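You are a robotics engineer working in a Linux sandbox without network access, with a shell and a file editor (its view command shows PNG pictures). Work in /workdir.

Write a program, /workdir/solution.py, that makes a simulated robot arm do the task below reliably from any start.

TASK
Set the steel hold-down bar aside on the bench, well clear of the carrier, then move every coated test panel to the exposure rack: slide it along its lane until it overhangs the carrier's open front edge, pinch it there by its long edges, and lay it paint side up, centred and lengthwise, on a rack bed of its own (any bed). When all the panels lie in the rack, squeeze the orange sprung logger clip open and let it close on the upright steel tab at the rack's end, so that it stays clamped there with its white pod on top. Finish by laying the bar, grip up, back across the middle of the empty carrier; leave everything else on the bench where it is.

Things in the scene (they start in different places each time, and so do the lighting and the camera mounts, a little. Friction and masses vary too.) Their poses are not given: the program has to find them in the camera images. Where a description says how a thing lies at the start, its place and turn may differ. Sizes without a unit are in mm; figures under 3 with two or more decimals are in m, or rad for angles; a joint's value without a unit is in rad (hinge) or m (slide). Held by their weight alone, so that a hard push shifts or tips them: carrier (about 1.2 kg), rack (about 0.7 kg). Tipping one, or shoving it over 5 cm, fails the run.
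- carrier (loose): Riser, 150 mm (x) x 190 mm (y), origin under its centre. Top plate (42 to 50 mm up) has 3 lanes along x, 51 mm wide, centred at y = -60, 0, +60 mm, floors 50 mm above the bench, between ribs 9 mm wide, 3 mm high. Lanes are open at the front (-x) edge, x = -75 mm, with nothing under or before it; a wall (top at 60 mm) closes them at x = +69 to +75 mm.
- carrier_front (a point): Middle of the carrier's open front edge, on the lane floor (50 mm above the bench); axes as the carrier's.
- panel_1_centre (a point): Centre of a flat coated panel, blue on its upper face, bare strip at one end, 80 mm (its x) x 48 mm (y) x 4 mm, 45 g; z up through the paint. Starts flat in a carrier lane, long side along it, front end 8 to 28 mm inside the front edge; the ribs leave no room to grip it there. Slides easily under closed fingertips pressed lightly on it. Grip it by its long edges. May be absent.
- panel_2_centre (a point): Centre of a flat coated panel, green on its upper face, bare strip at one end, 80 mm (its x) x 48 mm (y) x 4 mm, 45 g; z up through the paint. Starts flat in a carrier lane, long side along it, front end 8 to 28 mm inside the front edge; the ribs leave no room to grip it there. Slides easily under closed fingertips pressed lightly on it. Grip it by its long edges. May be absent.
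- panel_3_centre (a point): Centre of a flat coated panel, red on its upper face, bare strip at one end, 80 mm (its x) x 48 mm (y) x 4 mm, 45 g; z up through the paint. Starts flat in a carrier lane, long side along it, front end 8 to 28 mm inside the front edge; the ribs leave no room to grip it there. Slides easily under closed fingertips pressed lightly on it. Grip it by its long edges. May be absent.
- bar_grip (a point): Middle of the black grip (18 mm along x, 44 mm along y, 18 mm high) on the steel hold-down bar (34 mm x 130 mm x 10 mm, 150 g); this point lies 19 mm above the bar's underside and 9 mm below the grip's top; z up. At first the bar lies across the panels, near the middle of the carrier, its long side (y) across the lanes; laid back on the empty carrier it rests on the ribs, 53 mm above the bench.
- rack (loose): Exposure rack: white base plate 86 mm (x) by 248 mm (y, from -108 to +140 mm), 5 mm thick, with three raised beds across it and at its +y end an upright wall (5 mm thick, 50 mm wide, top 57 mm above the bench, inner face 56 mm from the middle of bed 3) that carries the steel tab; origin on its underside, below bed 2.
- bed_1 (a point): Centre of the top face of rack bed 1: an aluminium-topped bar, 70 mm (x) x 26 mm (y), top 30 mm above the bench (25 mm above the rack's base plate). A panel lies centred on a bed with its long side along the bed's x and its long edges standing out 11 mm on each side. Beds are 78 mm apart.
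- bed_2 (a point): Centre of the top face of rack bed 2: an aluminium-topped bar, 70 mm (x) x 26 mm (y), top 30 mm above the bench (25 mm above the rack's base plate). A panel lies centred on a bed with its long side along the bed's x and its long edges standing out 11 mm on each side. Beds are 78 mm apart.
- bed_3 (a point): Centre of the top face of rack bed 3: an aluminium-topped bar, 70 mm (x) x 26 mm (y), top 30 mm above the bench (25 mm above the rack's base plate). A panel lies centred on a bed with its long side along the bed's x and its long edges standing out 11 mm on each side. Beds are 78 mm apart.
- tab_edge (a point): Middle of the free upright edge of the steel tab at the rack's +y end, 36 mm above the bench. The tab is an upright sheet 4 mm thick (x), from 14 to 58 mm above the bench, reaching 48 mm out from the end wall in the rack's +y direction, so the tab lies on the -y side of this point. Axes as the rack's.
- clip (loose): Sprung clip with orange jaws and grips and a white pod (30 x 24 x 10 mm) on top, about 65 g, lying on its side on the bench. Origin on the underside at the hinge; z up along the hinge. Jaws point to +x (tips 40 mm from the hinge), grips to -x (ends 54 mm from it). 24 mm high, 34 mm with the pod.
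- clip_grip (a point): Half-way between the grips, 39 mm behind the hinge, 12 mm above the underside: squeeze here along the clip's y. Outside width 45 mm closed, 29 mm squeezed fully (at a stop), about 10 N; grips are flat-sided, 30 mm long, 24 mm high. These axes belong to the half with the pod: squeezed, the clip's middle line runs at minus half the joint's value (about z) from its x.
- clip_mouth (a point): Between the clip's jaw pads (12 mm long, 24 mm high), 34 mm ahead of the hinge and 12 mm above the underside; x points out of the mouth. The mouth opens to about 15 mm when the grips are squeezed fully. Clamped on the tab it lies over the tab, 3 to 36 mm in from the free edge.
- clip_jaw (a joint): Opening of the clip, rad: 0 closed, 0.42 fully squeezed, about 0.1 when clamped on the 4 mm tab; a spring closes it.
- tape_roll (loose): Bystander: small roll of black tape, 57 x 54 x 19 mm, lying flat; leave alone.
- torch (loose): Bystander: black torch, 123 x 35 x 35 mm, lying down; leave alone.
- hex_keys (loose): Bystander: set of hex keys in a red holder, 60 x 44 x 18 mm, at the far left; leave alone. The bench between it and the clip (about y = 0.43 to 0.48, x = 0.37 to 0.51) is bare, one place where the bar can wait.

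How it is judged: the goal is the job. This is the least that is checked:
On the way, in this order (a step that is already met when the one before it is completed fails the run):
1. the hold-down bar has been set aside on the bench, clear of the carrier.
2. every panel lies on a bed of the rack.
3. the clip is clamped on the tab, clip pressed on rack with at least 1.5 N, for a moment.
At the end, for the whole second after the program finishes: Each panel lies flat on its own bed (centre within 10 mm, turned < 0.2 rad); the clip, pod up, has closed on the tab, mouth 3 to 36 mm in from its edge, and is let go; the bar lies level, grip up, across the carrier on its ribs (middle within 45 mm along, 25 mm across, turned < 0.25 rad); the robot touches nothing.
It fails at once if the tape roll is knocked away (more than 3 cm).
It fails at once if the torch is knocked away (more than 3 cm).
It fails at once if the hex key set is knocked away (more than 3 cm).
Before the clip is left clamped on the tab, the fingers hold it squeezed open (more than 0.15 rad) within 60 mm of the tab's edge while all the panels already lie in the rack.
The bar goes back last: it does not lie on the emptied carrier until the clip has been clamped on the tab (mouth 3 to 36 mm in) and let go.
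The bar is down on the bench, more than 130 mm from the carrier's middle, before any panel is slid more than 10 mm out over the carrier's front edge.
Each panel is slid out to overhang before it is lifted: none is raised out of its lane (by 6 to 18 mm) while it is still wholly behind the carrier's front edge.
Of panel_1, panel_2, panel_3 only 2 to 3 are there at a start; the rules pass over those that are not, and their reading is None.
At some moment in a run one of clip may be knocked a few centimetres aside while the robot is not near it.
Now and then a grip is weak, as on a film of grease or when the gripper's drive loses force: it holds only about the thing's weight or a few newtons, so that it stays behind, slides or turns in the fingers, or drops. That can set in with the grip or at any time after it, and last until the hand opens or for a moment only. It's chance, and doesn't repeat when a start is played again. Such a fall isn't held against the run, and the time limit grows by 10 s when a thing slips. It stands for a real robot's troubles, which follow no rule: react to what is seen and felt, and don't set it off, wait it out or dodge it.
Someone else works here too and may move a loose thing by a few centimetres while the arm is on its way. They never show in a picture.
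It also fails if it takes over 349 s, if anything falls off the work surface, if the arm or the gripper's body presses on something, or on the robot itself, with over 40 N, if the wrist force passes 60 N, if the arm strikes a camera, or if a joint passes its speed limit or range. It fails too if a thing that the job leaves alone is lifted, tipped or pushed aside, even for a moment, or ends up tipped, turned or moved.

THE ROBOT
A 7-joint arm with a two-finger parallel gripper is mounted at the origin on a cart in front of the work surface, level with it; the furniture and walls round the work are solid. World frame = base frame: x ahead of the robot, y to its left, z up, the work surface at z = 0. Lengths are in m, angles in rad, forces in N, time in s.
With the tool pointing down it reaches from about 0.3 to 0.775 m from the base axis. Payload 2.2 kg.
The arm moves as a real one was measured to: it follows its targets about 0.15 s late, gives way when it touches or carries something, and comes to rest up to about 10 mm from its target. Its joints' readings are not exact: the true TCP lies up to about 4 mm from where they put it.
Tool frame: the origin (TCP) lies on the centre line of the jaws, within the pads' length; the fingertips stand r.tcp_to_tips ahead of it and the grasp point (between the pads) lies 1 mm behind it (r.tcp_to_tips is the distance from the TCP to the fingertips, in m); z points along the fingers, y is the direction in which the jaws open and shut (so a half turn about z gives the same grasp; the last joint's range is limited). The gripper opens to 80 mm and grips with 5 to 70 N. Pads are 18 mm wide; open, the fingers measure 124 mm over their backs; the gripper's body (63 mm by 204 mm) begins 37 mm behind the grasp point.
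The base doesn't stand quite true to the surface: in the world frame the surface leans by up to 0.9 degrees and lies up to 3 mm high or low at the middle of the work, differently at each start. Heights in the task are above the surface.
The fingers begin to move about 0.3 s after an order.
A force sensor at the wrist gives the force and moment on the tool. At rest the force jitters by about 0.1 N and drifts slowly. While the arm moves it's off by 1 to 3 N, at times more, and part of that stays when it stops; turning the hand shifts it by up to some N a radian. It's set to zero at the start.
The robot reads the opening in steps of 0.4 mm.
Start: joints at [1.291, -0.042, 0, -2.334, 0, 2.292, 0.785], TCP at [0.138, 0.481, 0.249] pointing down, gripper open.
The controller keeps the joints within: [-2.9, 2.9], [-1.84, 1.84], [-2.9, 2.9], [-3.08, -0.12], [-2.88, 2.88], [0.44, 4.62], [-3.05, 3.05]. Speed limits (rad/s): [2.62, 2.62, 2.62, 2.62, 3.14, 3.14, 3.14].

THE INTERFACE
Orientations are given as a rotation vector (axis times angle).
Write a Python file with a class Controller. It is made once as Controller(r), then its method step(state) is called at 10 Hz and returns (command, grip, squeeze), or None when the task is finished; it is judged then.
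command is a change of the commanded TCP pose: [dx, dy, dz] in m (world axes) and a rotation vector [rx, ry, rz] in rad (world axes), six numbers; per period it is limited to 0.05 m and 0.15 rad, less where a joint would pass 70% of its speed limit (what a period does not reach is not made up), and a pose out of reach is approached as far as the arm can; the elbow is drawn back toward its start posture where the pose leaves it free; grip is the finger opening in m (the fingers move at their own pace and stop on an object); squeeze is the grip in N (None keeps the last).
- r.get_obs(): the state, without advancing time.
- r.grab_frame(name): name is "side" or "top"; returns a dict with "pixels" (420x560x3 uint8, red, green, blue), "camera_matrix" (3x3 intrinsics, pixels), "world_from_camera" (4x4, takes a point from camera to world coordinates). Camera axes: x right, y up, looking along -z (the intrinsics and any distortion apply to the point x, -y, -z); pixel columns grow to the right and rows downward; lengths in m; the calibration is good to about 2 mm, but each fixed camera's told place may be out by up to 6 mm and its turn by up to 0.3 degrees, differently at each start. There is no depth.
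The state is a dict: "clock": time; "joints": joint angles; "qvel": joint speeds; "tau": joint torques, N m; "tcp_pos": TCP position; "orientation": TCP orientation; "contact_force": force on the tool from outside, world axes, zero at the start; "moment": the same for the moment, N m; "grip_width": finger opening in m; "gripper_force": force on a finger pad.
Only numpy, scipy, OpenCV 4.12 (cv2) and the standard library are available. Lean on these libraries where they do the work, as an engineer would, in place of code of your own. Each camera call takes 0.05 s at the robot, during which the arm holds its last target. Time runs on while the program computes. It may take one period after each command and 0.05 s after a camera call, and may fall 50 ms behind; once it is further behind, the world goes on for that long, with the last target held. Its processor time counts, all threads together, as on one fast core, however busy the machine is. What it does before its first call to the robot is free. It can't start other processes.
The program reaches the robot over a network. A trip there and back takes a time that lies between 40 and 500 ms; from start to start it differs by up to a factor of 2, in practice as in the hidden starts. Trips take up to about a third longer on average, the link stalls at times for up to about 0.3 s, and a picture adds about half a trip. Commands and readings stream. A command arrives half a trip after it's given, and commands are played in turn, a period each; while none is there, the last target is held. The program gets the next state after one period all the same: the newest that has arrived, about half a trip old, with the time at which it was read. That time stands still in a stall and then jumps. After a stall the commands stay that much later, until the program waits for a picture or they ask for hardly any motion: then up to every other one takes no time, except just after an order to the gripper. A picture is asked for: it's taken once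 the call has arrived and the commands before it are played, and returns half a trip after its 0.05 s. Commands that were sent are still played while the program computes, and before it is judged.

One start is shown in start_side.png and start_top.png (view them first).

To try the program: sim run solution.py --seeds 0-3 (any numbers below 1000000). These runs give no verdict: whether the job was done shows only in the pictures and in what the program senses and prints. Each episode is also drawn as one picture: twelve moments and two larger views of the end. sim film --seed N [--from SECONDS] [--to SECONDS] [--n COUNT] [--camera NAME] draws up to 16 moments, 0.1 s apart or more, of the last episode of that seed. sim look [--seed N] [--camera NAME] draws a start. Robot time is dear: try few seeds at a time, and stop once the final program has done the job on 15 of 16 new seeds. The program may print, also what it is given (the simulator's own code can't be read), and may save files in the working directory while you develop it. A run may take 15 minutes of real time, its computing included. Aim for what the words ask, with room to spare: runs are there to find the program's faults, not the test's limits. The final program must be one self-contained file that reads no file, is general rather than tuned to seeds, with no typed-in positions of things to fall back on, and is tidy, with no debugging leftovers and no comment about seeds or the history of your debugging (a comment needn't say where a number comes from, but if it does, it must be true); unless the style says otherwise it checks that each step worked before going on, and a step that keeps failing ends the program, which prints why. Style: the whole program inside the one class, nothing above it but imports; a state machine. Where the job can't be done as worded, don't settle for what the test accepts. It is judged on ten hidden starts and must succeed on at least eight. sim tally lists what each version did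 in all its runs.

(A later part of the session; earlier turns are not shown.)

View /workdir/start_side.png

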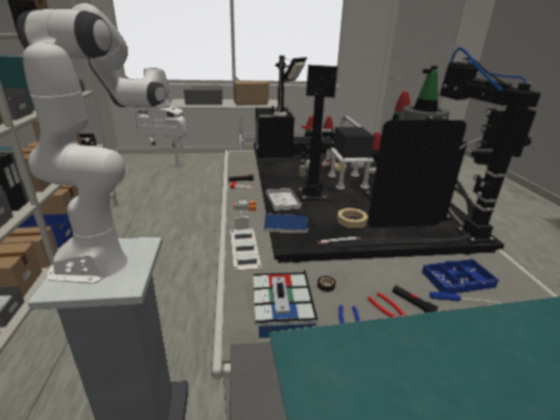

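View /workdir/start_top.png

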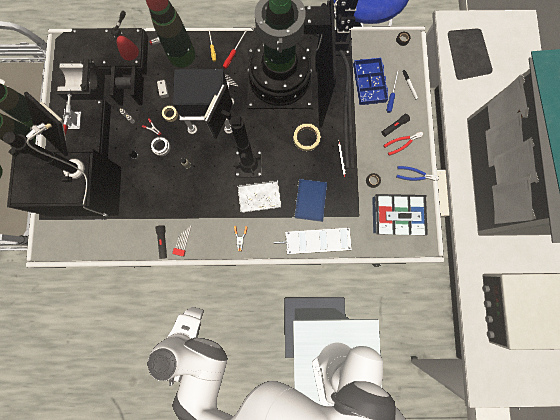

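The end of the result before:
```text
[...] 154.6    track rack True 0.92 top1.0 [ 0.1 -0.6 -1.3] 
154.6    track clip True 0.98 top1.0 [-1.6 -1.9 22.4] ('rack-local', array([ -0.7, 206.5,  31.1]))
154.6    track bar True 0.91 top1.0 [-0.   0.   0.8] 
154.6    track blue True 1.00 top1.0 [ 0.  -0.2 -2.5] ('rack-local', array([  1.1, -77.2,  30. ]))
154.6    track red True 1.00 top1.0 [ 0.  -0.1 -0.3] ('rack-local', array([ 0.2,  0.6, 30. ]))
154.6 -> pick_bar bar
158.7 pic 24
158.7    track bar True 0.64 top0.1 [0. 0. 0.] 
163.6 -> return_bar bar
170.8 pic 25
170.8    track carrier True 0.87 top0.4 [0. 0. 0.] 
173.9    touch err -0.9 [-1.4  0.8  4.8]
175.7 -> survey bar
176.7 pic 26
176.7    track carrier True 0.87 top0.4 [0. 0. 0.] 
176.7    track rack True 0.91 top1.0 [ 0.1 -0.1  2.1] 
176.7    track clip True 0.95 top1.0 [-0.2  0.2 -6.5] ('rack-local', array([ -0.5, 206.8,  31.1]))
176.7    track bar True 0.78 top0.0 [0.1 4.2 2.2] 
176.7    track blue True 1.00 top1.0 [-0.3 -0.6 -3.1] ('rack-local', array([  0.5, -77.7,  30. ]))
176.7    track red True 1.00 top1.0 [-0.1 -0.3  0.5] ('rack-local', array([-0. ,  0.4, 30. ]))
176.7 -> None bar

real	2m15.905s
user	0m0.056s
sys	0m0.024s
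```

View /workdir/pics/film_18_0.png

```bash
cd /workdir; cat > lg.py <<'E'
import pickle,sys,numpy as np
np.set_printoptions(precision=1,suppress=True,linewidth=200)
d=pickle.load(open(f'/workdir/data/r{sys.argv[1]}.pkl','rb'))
st=int(sys.argv[4]) if len(sys.argv)>4 else 1
for s,o,g,t,op in [l for l in d['L'] if float(sys.argv[2])<=l[1]['clock']<=float(sys.argv[3])][::st]:
    print('%.1f'%o['clock'],s,'p',o['tcp_pos']*1e3,'e',(o['tcp_pos']-g[:3])*1e3,'tr',t[:3]*1e3,'F',o['contact_force'],'w %.0f %.1f gf %.1f'%(op*1e3,o['grip_width']*1e3,o['gripper_force']))
E
python3 lg.py 0 72.5 78; python3 lg.py 0 142.5 150.4 2; python3 lg.py 0 116 119
```

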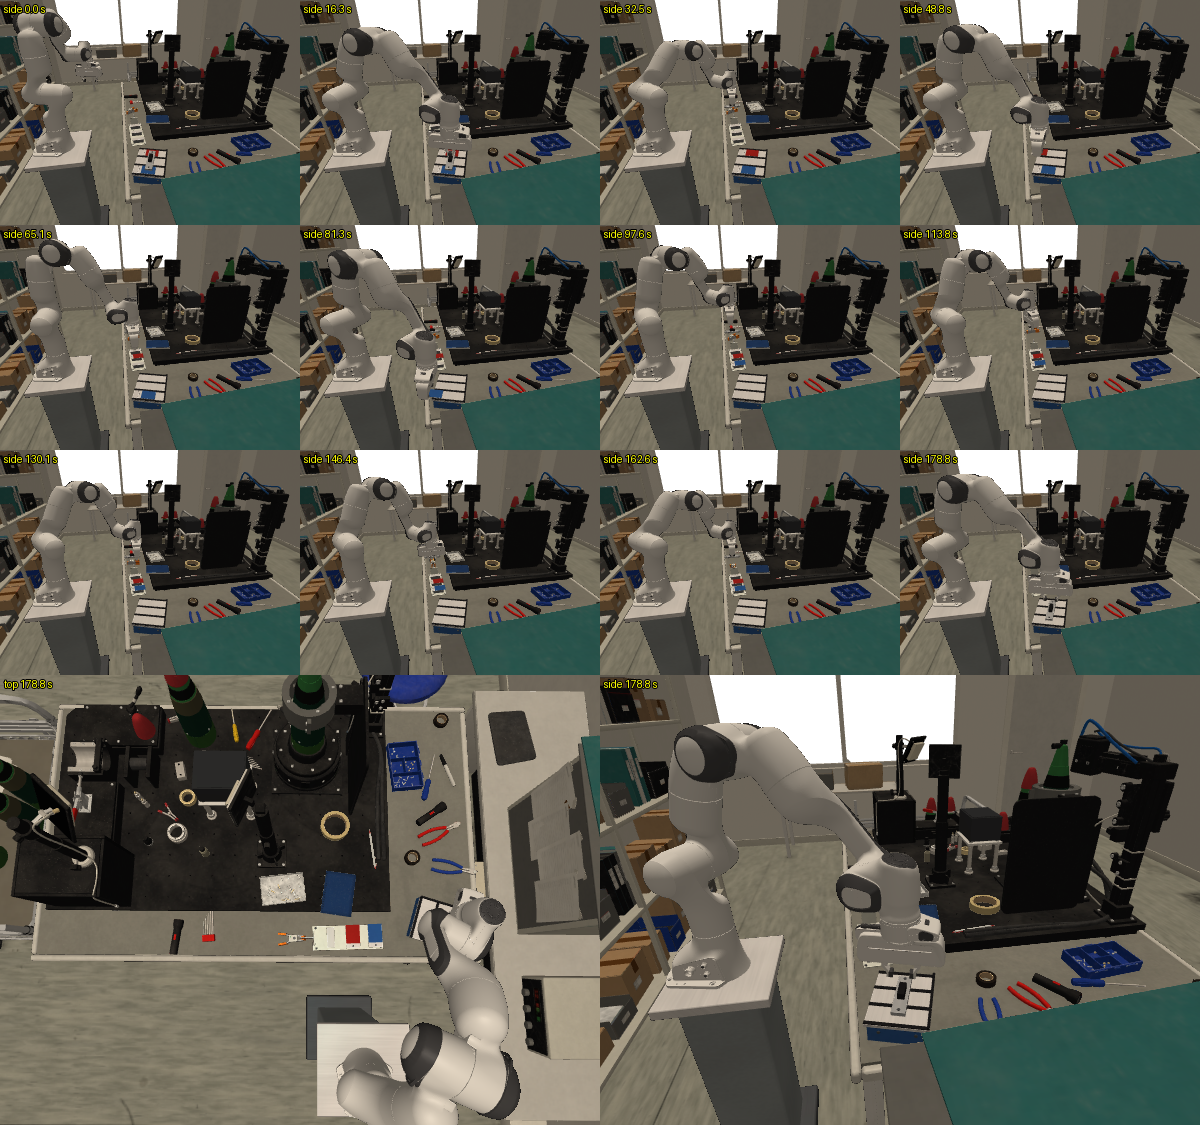

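```text
72.5 slide_panel p [ 472.2 -327.2   69.8] e [ 0.6 -0.4  2.2] tr [ 2.9 -4.7 -0.8] F [ 1.8 -2.5  0.4] w 0 0.4 gf 0.0
72.6 slide_panel p [ 472.3 -327.3   69.8] e [ 0.7 -0.6  3.4] tr [ 2.8 -4.5 -0.8] F [ 1.8 -2.6  0.2] w 0 0.4 gf 0.0
72.7 slide_panel p [ 472.2 -327.3   69.8] e [ 0.7 -0.6  4.5] tr [ 2.7 -4.4 -0.8] F [ 1.8 -2.6  0.3] w 0 0.4 gf 0.0
72.8 slide_panel p [ 472.2 -327.4   69.8] e [ 0.7 -0.6  5.6] tr [ 2.7 -4.4 -0.8] F [ 2.  -2.8  0. ] w 0 0.4 gf 0.0
72.9 slide_panel p [ 472.2 -327.3   69.7] e [ 0.6 -0.6  6.7] tr [ 2.6 -4.3 -0.8] F [ 1.7 -2.7  0.2] w 0 0.4 gf 0.0
73.0 slide_panel p [ 472.  -327.2   69.4] e [ 0.5 -0.5  7.6] tr [ 2.5 -4.3 -0.8] F [ 2.2 -2.7 -0.2] w 0 0.4 gf 0.0
73.1 slide_panel p [ 471.7 -326.9   68.4] e [ 0.1 -0.2  7.7] tr [ 2.6 -4.3 -0.8] F [ 2.  -2.5  0.4] w 0 0.4 gf 0.0
73.2 slide_panel p [ 471.5 -326.7   67.1] e [-0.1 -0.   7.6] tr [ 2.7 -4.4 -0.8] F [ 1.7 -2.5  0.4] w 0 0.4 gf 0.0
73.3 slide_panel p [ 471.3 -326.6   65.8] e [-0.2  0.1  7.4] tr [ 2.8 -4.4 -0.8] F [ 1.4 -2.8  0.3] w 0 0.4 gf 0.0
73.4 slide_panel p [ 471.2 -326.5   64.5] e [-0.4  0.2  7.3] tr [ 2.9 -4.5 -0.8] F [ 1.9 -3.2  0.3] w 0 0.4 gf 0.0
73.5 slide_panel p [ 471.1 -326.5   63.4] e [-0.4  0.3  7.4] tr [ 2.9 -4.5 -0.8] F [ 2.2 -2.5  0.3] w 0 0.4 gf 0.0
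73.6 slide_panel p [ 471.1 -326.5   62.3] e [-0.5  0.3  7.4] tr [ 3.  -4.5 -0.8] F [ 1.8 -2.9  0.6] w 0 0.4 gf 0.1
73.7 slide_panel p [ 471.4 -326.7   62.3] e [-0.2  0.1  7.4] tr [ 2.9 -4.5 -0.8] F [ 1.7 -2.8  2.5] w 0 0.4 gf 0.7
73.8 slide_panel p [ 471.4 -326.7   62.3] e [-0.1  0.   7.4] tr [ 2.9 -4.5 -0.8] F [ 1.2 -2.   3.2] w 0 0.4 gf 1.5
73.9 slide_panel p [ 471.5 -326.8   62.2] e [ 0.2 -0.1  7.3] tr [ 2.9 -4.5 -0.8] F [ 1.4 -2.1  4. ] w 0 0.4 gf 2.0
74.0 slide_panel p [ 471.6 -326.8   62.2] e [ 1.3 -0.5  7.1] tr [ 2.9 -4.4 -0.8] F [ 1.2 -2.3  5. ] w 0 0.4 gf 2.3
74.1 slide_panel p [ 471.5 -326.8   62.2] e [ 2.8 -1.   6.9] tr [ 2.4 -4.3 -0.8] F [ 0.9 -2.   5.5] w 0 0.4 gf 2.5
74.2 slide_panel p [ 471.5 -326.8   62.2] e [ 4.8 -1.6  6.7] tr [ 2.1 -4.2 -0.8] F [ 0.9 -2.   6. ] w 0 0.4 gf 2.8
74.3 slide_panel p [ 471.5 -326.8   62.2] e [ 7.3 -2.4  6.4] tr [ 1.9 -4.1 -0.8] F [ 1.  -1.7  6.3] w 0 0.4 gf 3.1
74.4 slide_panel p [ 471.5 -326.8   62.1] e [10.1 -3.2  6. ] tr [ 1.8 -4.  -0.8] F [ 1.  -1.9  6.8] w 0 0.4 gf 3.2
74.4 slide_panel p [ 471.5 -326.8   62.1] e [13.2 -4.2  5.6] tr [ 1.8 -4.  -0.8] F [ 1.  -1.9  6.8] w 0 0.4 gf 3.2
74.6 slide_panel p [ 471.4 -326.9   62. ] e [16.5 -5.3  4.6] tr [ 1.  -3.7 -0.8] F [ 1.3 -0.8 10.9] w 0 0.4 gf 5.3
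74.7 slide_panel p [ 471.5 -327.    62. ] e [20.1 -6.5  3.8] tr [-0.5 -3.1 -0.8] F [ 1.5 -0.7 10.7] w 0 0.4 gf 5.3
74.8 slide_panel p [ 471.4 -327.1   62. ] e [23.6 -7.6  3. ] tr [-2.1 -2.5 -0.8] F [ 2.7 -1.1 10.7] w 0 0.4 gf 5.1
74.9 slide_panel p [ 471.1 -327.1   62. ] e [26.9 -8.8  2.2] tr [-3.7 -1.7 -0.8] F [ 3.9 -2.2 10.3] w 0 0.4 gf 5.0
75.0 slide_panel p [ 469.2 -327.3   61.9] e [ 28.7 -10.2   1.5] tr [-5.3 -0.7 -0.8] F [ 3.4 -2.6 10.1] w 0 0.4 gf 4.9
75.1 slide_panel p [ 466.3 -326.6   62. ] e [ 29.3 -10.5   0.8] tr [-6.9  0.1 -0.8] F [ 3.6 -1.9  9.8] w 0 0.4 gf 4.6
75.2 slide_panel p [ 462.5 -325.4   62. ] e [ 28.9 -10.4   0.1] tr [-8.5  0.7 -0.8] F [ 3.9 -2.5  9.2] w 0 0.4 gf 4.5
75.3 slide_panel p [ 456.9 -323.7   62. ] e [26.4 -9.6 -0.4] tr [-9.6  1.2 -0.8] F [ 3.7 -2.5  8.2] w 0 0.4 gf 4.1
75.4 slide_panel p [ 451.2 -322.    62. ] e [23.5 -8.7 -0.9] tr [-10.    1.5  -0.8] F [ 4.  -1.8  8.5] w 0 0.4 gf 3.8
75.5 slide_panel p [ 445.8 -320.3   62. ] e [20.6 -7.8 -1.3] tr [-10.2   1.9  -0.8] F [ 3.8 -2.6  7.2] w 0 0.4 gf 3.5
75.6 slide_panel p [ 439.4 -318.3   62. ] e [16.3 -6.5 -1.7] tr [-9.9  2.  -0.8] F [ 2.9 -2.8  7. ] w 0 0.4 gf 3.1
75.7 slide_panel p [ 433.8 -316.5   62. ] e [12.2 -5.2 -1.9] tr [-9.4  2.1 -0.8] F [ 2.8 -3.1  5.8] w 0 0.4 gf 2.8
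75.8 slide_panel p [ 428.7 -314.7   62. ] e [ 8.  -3.7 -2.2] tr [-8.8  2.  -0.8] F [ 2.8 -3.1  6.1] w 0 0.4 gf 2.5
75.9 slide_panel p [ 424.5 -313.2   62. ] e [ 4.2 -2.2 -2.2] tr [-9.   2.1 -0.8] F [ 2.2 -2.7  4.7] w 0 0.4 gf 2.2
76.0 slide_panel p [ 420.6 -311.5   62. ] e [ 0.3 -0.5 -4.1] tr [-9.1  2.  -0. ] F [ 2.9 -2.7  3.4] w 0 0.4 gf 1.9
76.1 slide_panel p [ 418.1 -310.2   62.1] e [-2.2  0.8 -8.5] tr [-8.5  1.7  0.6] F [ 2.4 -2.7  4.3] w 0 0.4 gf 1.7
76.2 slide_panel p [ 416.  -309.    62.1] e [ -4.3   1.9 -13.7] tr [-7.2  1.1  0.9] F [ 2.6 -3.   3.1] w 0 0.4 gf 1.5
76.3 slide_panel p [ 414.9 -308.3   62.1] e [ -5.4   2.6 -18.1] tr [-5.6  0.4  1.1] F [ 2.3 -2.7  2.5] w 0 0.4 gf 1.3
76.4 slide_panel p [ 414.3 -307.9   62.1] e [ -6.   3. -20.] tr [-4.6 -0.1  1.2] F [ 2.4 -2.4  2.9] w 0 0.4 gf 1.3
76.5 pick_panel p [ 413.8 -307.7   62.2] e [ -4.5   2.6 -20.8] tr [-3.8 -0.6  2.3] F [ 1.6 -2.5  0.7] w 68 0.4 gf 0.4
76.6 pick_panel p [ 413.4 -307.6   62.7] e [  0.3   1.2 -22.6] tr [-2.9 -1.   3.9] F [ 0.9 -2.6 -0.4] w 68 0.4 gf 0.0
76.7 pick_panel p [ 414.7 -308.4   65.9] e [  8.6  -1.8 -22.6] tr [-2.4 -1.2  5.5] F [ 1.6 -2.5  0.5] w 68 0.4 gf 0.0
76.8 pick_panel p [ 417.5 -309.9   72.1] e [ 19.2  -5.7 -19.9] tr [-2.5 -1.   7. ] F [ 1.6 -2.8  1. ] w 68 0.4 gf 0.0
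76.9 pick_panel p [ 419.7 -311.    77.4] e [ 28.5  -8.9 -17.8] tr [-2.5 -1.   7. ] F [ 0.8 -2.7 -0. ] w 68 0.4 gf 0.0
77.0 pick_panel p [ 420.2 -311.2   80.2] e [ 34.2 -10.8 -17.4] tr [-2.5 -1.   7. ] F [ 2.3 -2.3  0.2] w 68 0.4 gf 0.0
77.1 pick_panel p [ 418.6 -311.    81.3] e [ 34.6 -11.2 -17.2] tr [-2.5 -1.   7. ] F [ 2.3 -2.1  0.4] w 68 0.4 gf 0.0
77.2 pick_panel p [ 414.9 -310.5   83.2] e [ 30.8 -10.7 -15.3] tr [-4.1  0.5  8.5] F [ 1.9 -1.5  0.4] w 68 3.8 gf 0.0
77.3 pick_panel p [ 409.  -309.3   86.9] e [ 24.9  -9.5 -11.6] tr [-5.7  1.9 10. ] F [ 0.5 -3.3  0.7] w 68 12.9 gf 0.0
77.4 pick_panel p [ 401.7 -307.2   92. ] e [17.7 -7.4 -6.6] tr [-7.3  2.9 10.1] F [ 1.8 -3.   0.9] w 68 22.7 gf 0.0
77.5 pick_panel p [ 394.5 -304.8   96.6] e [10.5 -5.  -1.9] tr [-8.8  3.1  9.3] F [ 2.2 -3.1  0.5] w 68 32.9 gf 0.0
77.6 pick_panel p [ 389.2 -302.6   99.6] e [ 5.2 -2.8  1.1] tr [-8.4  2.6  7.9] F [ 0.7 -2.2  0.5] w 68 42.0 gf 0.0
77.7 pick_panel p [ 385.7 -300.5  101.7] e [ 1.6 -0.7  3.1] tr [-7.3  2.   6.9] F [ 1.1 -2.1  0.2] w 68 52.9 gf 0.0
77.8 pick_panel p [ 384.  -299.1  102.7] e [-0.1  0.7  4.2] tr [-6.7  1.7  6.5] F [ 1.8 -2.8  0. ] w 68 62.7 gf 0.0
77.9 pick_panel p [ 382.8 -298.2  103.4] e [-1.2  1.6  4.9] tr [-6.5  1.5  5.9] F [ 2.1 -3.4  0.6] w 68 67.3 gf 0.0
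143.1 clamp_clip p [436.7 322.6  60.5] e [-0.5  3.1  0.1] tr [ 4.6  4.1 -3.1] F [-0.5  0.4 -0.6] w 0 26.5 gf 44.9
143.2 clamp_clip p [436.8 322.6  60.5] e [-1.4  8.8  0.1] tr [ 4.6  4.2 -3.1] F [-0.6  0.6 -0.6] w 0 26.5 gf 44.9
143.4 clamp_clip p [437.9 321.   60.4] e [-0.8 10.3  0. ] tr [ 4.2  4.4 -3.1] F [-0.7  0.3 -0.5] w 0 26.5 gf 44.9
143.7 clamp_clip p [440.6 316.8  60. ] e [ 1.9  6.1 -0.4] tr [ 2.9  4.3 -2.9] F [-0.1  0.2 -0.5] w 0 26.5 gf 44.9
143.8 clamp_clip p [441.2 313.6  59. ] e [ 2.6  2.9 -1.3] tr [ 2.2  3.1 -2.3] F [-0.7  0.4 -0.6] w 0 26.5 gf 44.9
144.0 clamp_clip p [440.7 313.3  58.5] e [ 2.   2.7 -1.9] tr [ 1.8  2.2 -1.6] F [-0.9  0.3 -0.5] w 0 26.5 gf 44.9
144.2 clamp_clip p [440.1 313.   57.9] e [ 1.4  2.3 -2.5] tr [ 1.3  1.9 -0.8] F [-0.6  0.5 -0.6] w 0 26.5 gf 44.9
144.4 clamp_clip p [439.9 312.8  57.6] e [ 1.2  2.1 -2.8] tr [1.  1.1 0.1] F [-0.6  0.5 -0.5] w 0 26.5 gf 44.9
144.6 clamp_clip p [439.9 312.6  57.5] e [ 1.2  1.9 -2.9] tr [0.7 0.5 1. ] F [-0.7  0.7 -0.4] w 0 26.5 gf 44.9
144.8 clamp_clip p [440.1 312.2  57.4] e [ 1.4  1.5 -3. ] tr [0.1 0.2 1.9] F [-0.6  0.2 -0.3] w 0 26.5 gf 44.9
145.1 clamp_clip p [440.3 311.7  57.3] e [ 1.6  1.  -3.1] tr [-0.4 -0.1  2.9] F [-0.9  0.2 -0.4] w 0 26.5 gf 44.9
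145.2 clamp_clip p [440.2 311.6  57.3] e [ 1.6  0.9 -3. ] tr [-0.8 -0.4  3.8] F [-0.8  0.2 -0.7] w 0 26.5 gf 44.9
145.4 clamp_clip p [440.  311.4  58.2] e [ 1.3  0.7 -2.2] tr [-1.2 -0.6  4.3] F [-0.6  0.5 -0.5] w 0 26.5 gf 44.9
145.7 clamp_clip p [439.6 311.1  59.2] e [ 0.8  3.3 -1.1] tr [-1.4 -0.6  4.4] F [-0.8  0.6 -0.6] w 0 26.5 gf 44.9
145.8 clamp_clip p [439.1 310.9  59.9] e [ 0.2  5.9 -0.4] tr [-1.4 -0.7  4.5] F [-0.4  0.6 -0.2] w 0 26.5 gf 44.9
146.0 clamp_clip p [438.9 308.6  59.8] e [-0.   6.5 -0.5] tr [-1.5 -0.2  4.8] F [-0.3  0.2 -0.3] w 0 26.5 gf 44.9
146.2 clamp_clip p [438.9 305.6  59.9] e [-0.2  6.3 -0.4] tr [-1.5 -0.9  4.9] F [-0.6  0.3 -0.4] w 0 26.5 gf 44.9
146.4 clamp_clip p [438.8 303.3  60.1] e [-0.4  6.9 -0.1] tr [-1.4 -0.4  4.8] F [-0.7  0.4 -0.6] w 0 26.5 gf 44.9
146.7 clamp_clip p [438.7 300.2  60.2] e [-0.5  6.7 -0. ] tr [-1.3 -0.2  4.9] F [-1.4  0.5 -0.9] w 0 26.5 gf 44.9
146.8 clamp_clip p [438.6 297.8  60.3] e [-0.7  7.1  0. ] tr [-1.1 -0.4  4.9] F [-0.5  0.3 -0.4] w 0 26.5 gf 44.9
147.1 clamp_clip p [438.7 295.5  60.2] e [-0.8  7.7  0.1] tr [-0.9 -0.6  4.9] F [-0.5  0.3 -0.7] w 0 26.5 gf 44.9
147.2 clamp_clip p [438.8 292.7  60.2] e [-0.7  7.7  0. ] tr [-0.8 -0.8  4.9] F [-0.9  0.7 -0.5] w 0 26.5 gf 44.9
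147.4 clamp_clip p [439.2 289.5  60.2] e [-0.5  7.3  0. ] tr [-0.8 -0.8  4.9] F [-0.1  0.8 -0.4] w 0 26.5 gf 44.9
147.7 clamp_clip p [439.4 286.4  60.1] e [-0.3  5.7  0. ] tr [-0.8 -0.7  4.9] F [-0.8  0.2  0.1] w 0 26.5 gf 44.9
147.8 clamp_clip p [439.6 284.9  60.3] e [-0.1  4.2  0.2] tr [-0.8 -1.3  4.8] F [-0.6  1.9 -0.5] w 0 26.5 gf 44.9
148.1 clamp_clip p [439.5 284.1  60.4] e [-0.2  3.4  0.3] tr [-0.7 -2.9  4.7] F [-0.9  2.  -0.3] w 0 26.5 gf 44.9
148.2 clamp_clip p [439.4 283.7  60.4] e [-0.3  3.   0.3] tr [-0.6 -3.5  4.6] F [-1.   2.6 -0.7] w 0 26.5 gf 44.9
148.4 clamp_clip p [439.6 282.5  60.3] e [-0.1  1.8  0.2] tr [-0.6 -3.7  4.6] F [-0.5  2.4 -1. ] w 62 26.5 gf 44.9
148.6 clamp_clip p [439.7 281.5  60.3] e [0.  0.8 0.2] tr [-0.6 -4.   4.6] F [-0.9  2.1 -0.3] w 62 26.5 gf 44.9
148.8 clamp_clip p [439.7 281.4  60.3] e [-0.   0.7  0.2] tr [-0.6 -4.2  4.6] F [-1.   2.3 -0.8] w 62 26.5 gf 44.9
149.0 clamp_clip p [439.5 280.5  60. ] e [-0.2 -0.2 -0.1] tr [-0.5 -4.   4.6] F [-0.8  0.4 -1. ] w 62 33.6 gf 5.6
149.2 clamp_clip p [440.1 278.7  60.2] e [ 0.4 -2.   0.1] tr [-0.8 -2.9  4.6] F [-0.8  0.4  0.2] w 62 53.7 gf 0.0
149.4 clamp_clip p [440.2 278.8  60.8] e [ 0.5 -1.9 -5.5] tr [-1.  -2.5  4.2] F [-0.8  0.4  0. ] w 62 62.0 gf 0.0
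149.7 clamp_clip p [440.2 278.8  60.8] e [  0.5  -1.9 -20.5] tr [-1. -2.  4.] F [-1.1  0.4  0.1] w 62 62.0 gf 0.0
149.8 clamp_clip p [441.6 279.6  63.9] e [  1.9  -1.1 -36.3] tr [-1. -2.  4.] F [-1.4 -0.2 -1.7] w 62 62.0 gf 0.0
150.1 clamp_clip p [445.3 281.9  76.7] e [  5.6   1.2 -41.1] tr [-1. -2.  4.] F [-0.5 -0.3 -0.4] w 62 62.0 gf 0.0
150.2 clamp_clip p [446.3 282.4  96. ] e [  6.6   1.7 -33. ] tr [-1. -2.  4.] F [-0.7 -0.  -0.2] w 62 62.0 gf 0.0
116.0 shift_clip p [434.8 337.2  52.9] e [ 0.  -0.1  4. ] tr [ 4.4  5.5 -0.9] F [ 1.7 -1.8 -0.6] w 0 23.8 gf 14.3
116.1 shift_clip p [435.2 337.8  53.3] e [0.4 0.5 5.6] tr [ 4.3  5.3 -0.9] F [ 2.1 -2.3 -0.3] w 0 23.8 gf 14.3
116.2 shift_clip p [435.2 337.9  53.3] e [0.4 0.6 6.8] tr [ 4.3  5.2 -0.9] F [ 1.6 -2.1 -0.4] w 0 23.8 gf 14.3
116.2 shift_clip p [435.2 337.9  53.3] e [0.4 0.6 8. ] tr [ 4.3  5.3 -0.9] F [ 1.6 -2.1 -0.4] w 0 23.8 gf 14.3
116.4 shift_clip p [434.8 338.1  51.9] e [-0.   0.8  7.8] tr [ 4.5  5.2 -0.9] F [ 2.  -1.9 -0.9] w 0 23.8 gf 14.3
116.5 shift_clip p [434.7 337.9  50.8] e [-0.1  0.6  7.9] tr [ 4.5  5.1 -0.9] F [ 1.9 -1.9 -0.6] w 0 23.8 gf 14.3
116.6 shift_clip p [434.6 337.9  50.3] e [-0.1  0.6  8.6] tr [ 4.5  4.9 -0.9] F [ 1.8 -1.6 -0.2] w 0 23.8 gf 14.3
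116.7 shift_clip p [434.6 337.9  49.8] e [-0.2  0.6  9.3] tr [ 4.5  4.8 -0.9] F [ 1.9 -2.  -0.8] w 0 23.8 gf 14.3
116.8 shift_clip p [434.4 337.8  48.6] e [-0.4  0.5  9.3] tr [ 4.6  4.8 -0.9] F [ 2.  -2.1 -0.4] w 0 23.8 gf 14.3
116.9 shift_clip p [434.3 337.7  47.3] e [-0.5  0.4  9.2] tr [ 4.7  4.8 -0.9] F [ 1.7 -1.7 -0.2] w 0 23.8 gf 14.3
117.0 shift_clip p [434.2 337.6  45.9] e [-0.6  0.3  9. ] tr [ 4.9  4.7 -0.9] F [ 2.2 -1.7 -0.8] w 0 23.8 gf 14.3
117.1 shift_clip p [434.1 337.5  44.7] e [-0.7  0.2  9. ] tr [ 5.   4.7 -0.9] F [ 1.7 -1.7 -0.5] w 0 23.8 gf 14.3
117.2 shift_clip p [434.  337.4  43.6] e [-0.8  0.1  9.1] tr [ 5.1  4.7 -0.9] F [ 2. -2. -0.] w 0 23.8 gf 14.3
117.3 shift_clip p [433.9 337.4  42.5] e [-0.9  0.1  9.2] tr [ 5.3  4.7 -0.9] F [ 1.6 -1.7 -0.3] w 0 23.8 gf 14.3
117.4 shift_clip p [434.  337.4  41.6] e [-0.8  0.1  9.5] tr [ 5.4  4.7 -0.9] F [ 1.4 -2.3  1.4] w 0 23.8 gf 14.3
117.5 shift_clip p [434.2 337.5  41.5] e [-0.6  0.3 10.6] tr [ 5.4  4.6 -0.9] F [ 1.7 -2.2  1.5] w 0 23.8 gf 14.3
117.6 shift_clip p [434.3 337.6  41.1] e [-0.5  0.3 11.4] tr [ 5.4  4.5 -0.9] F [ 2.  -2.1  1.4] w 0 23.8 gf 14.3
117.7 shift_clip p [434.4 337.6  40.2] e [-0.4  0.3 10.5] tr [ 5.5  4.5 -0.9] F [ 1.8 -2.3  1.6] w 0 23.8 gf 14.3
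117.8 shift_clip p [434.5 337.6  38.9] e [-0.3  0.3  9.2] tr [ 5.5  4.5 -0.9] F [ 1.9 -2.7  1.7] w 0 23.8 gf 14.3
117.9 shift_clip p [434.6 337.6  37.5] e [-0.2  0.3  1. ] tr [ 5.5  4.4 -0.9] F [ 1.9 -2.2  1.6] w 46 23.8 gf 14.3
118.0 shift_clip p [434.7 337.6  36.3] e [-0.1  0.3 -0.2] tr [ 5.5  4.4 -0.9] F [ 2.  -1.7  1.2] w 46 23.8 gf 14.3
118.1 shift_clip p [434.8 337.6  34.9] e [-0.   0.3 -1.6] tr [ 5.5  4.3 -0.9] F [ 2.1 -2.3  2.1] w 46 23.8 gf 14.3
118.2 shift_clip p [434.8 337.7  33.9] e [ 0.   0.4 -2.5] tr [ 5.5  4.2 -0.9] F [ 1.9 -1.8  1.1] w 46 23.8 gf 14.3
118.3 shift_clip p [434.9 337.7  33.6] e [ 0.1  0.4 -2.9] tr [ 5.4  4.1 -0.9] F [ 1.6 -2.3  1.3] w 46 23.8 gf 14.3
118.4 shift_clip p [435.2 338.1  33.9] e [ 0.4  0.9 -2.6] tr [ 5.3  3.9 -0.9] F [ 1.3 -2.  -0.7] w 46 23.8 gf 14.3
118.5 shift_clip p [436.3 339.2  34.8] e [ 1.5  1.9 -1.7] tr [ 4.8  3.3 -0.9] F [ 2.3 -1.4 -0.2] w 46 23.8 gf 14.3
118.6 shift_clip p [436.9 339.7  35.3] e [ 2.1  2.4 -1.2] tr [ 4.2  2.8 -0.9] F [ 2.  -1.9  0.3] w 46 27.2 gf 0.0
118.7 shift_clip p [437.  339.7  35.3] e [ 2.2  2.5 -1.1] tr [ 3.8  2.4 -0.9] F [ 2.1 -1.7  0. ] w 46 36.3 gf 0.0
118.8 shift_clip p [437.  339.7  35.3] e [ 2.2  2.4 -1.1] tr [ 3.6  2.1 -0.9] F [ 1.6 -2.   0. ] w 46 44.2 gf 0.0
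118.9 shift_clip p [437.  339.7  35.4] e [ 2.3  2.4 -2.5] tr [ 3.4  1.9 -0.4] F [ 2.  -2.   0.2] w 46 45.7 gf 0.0
```

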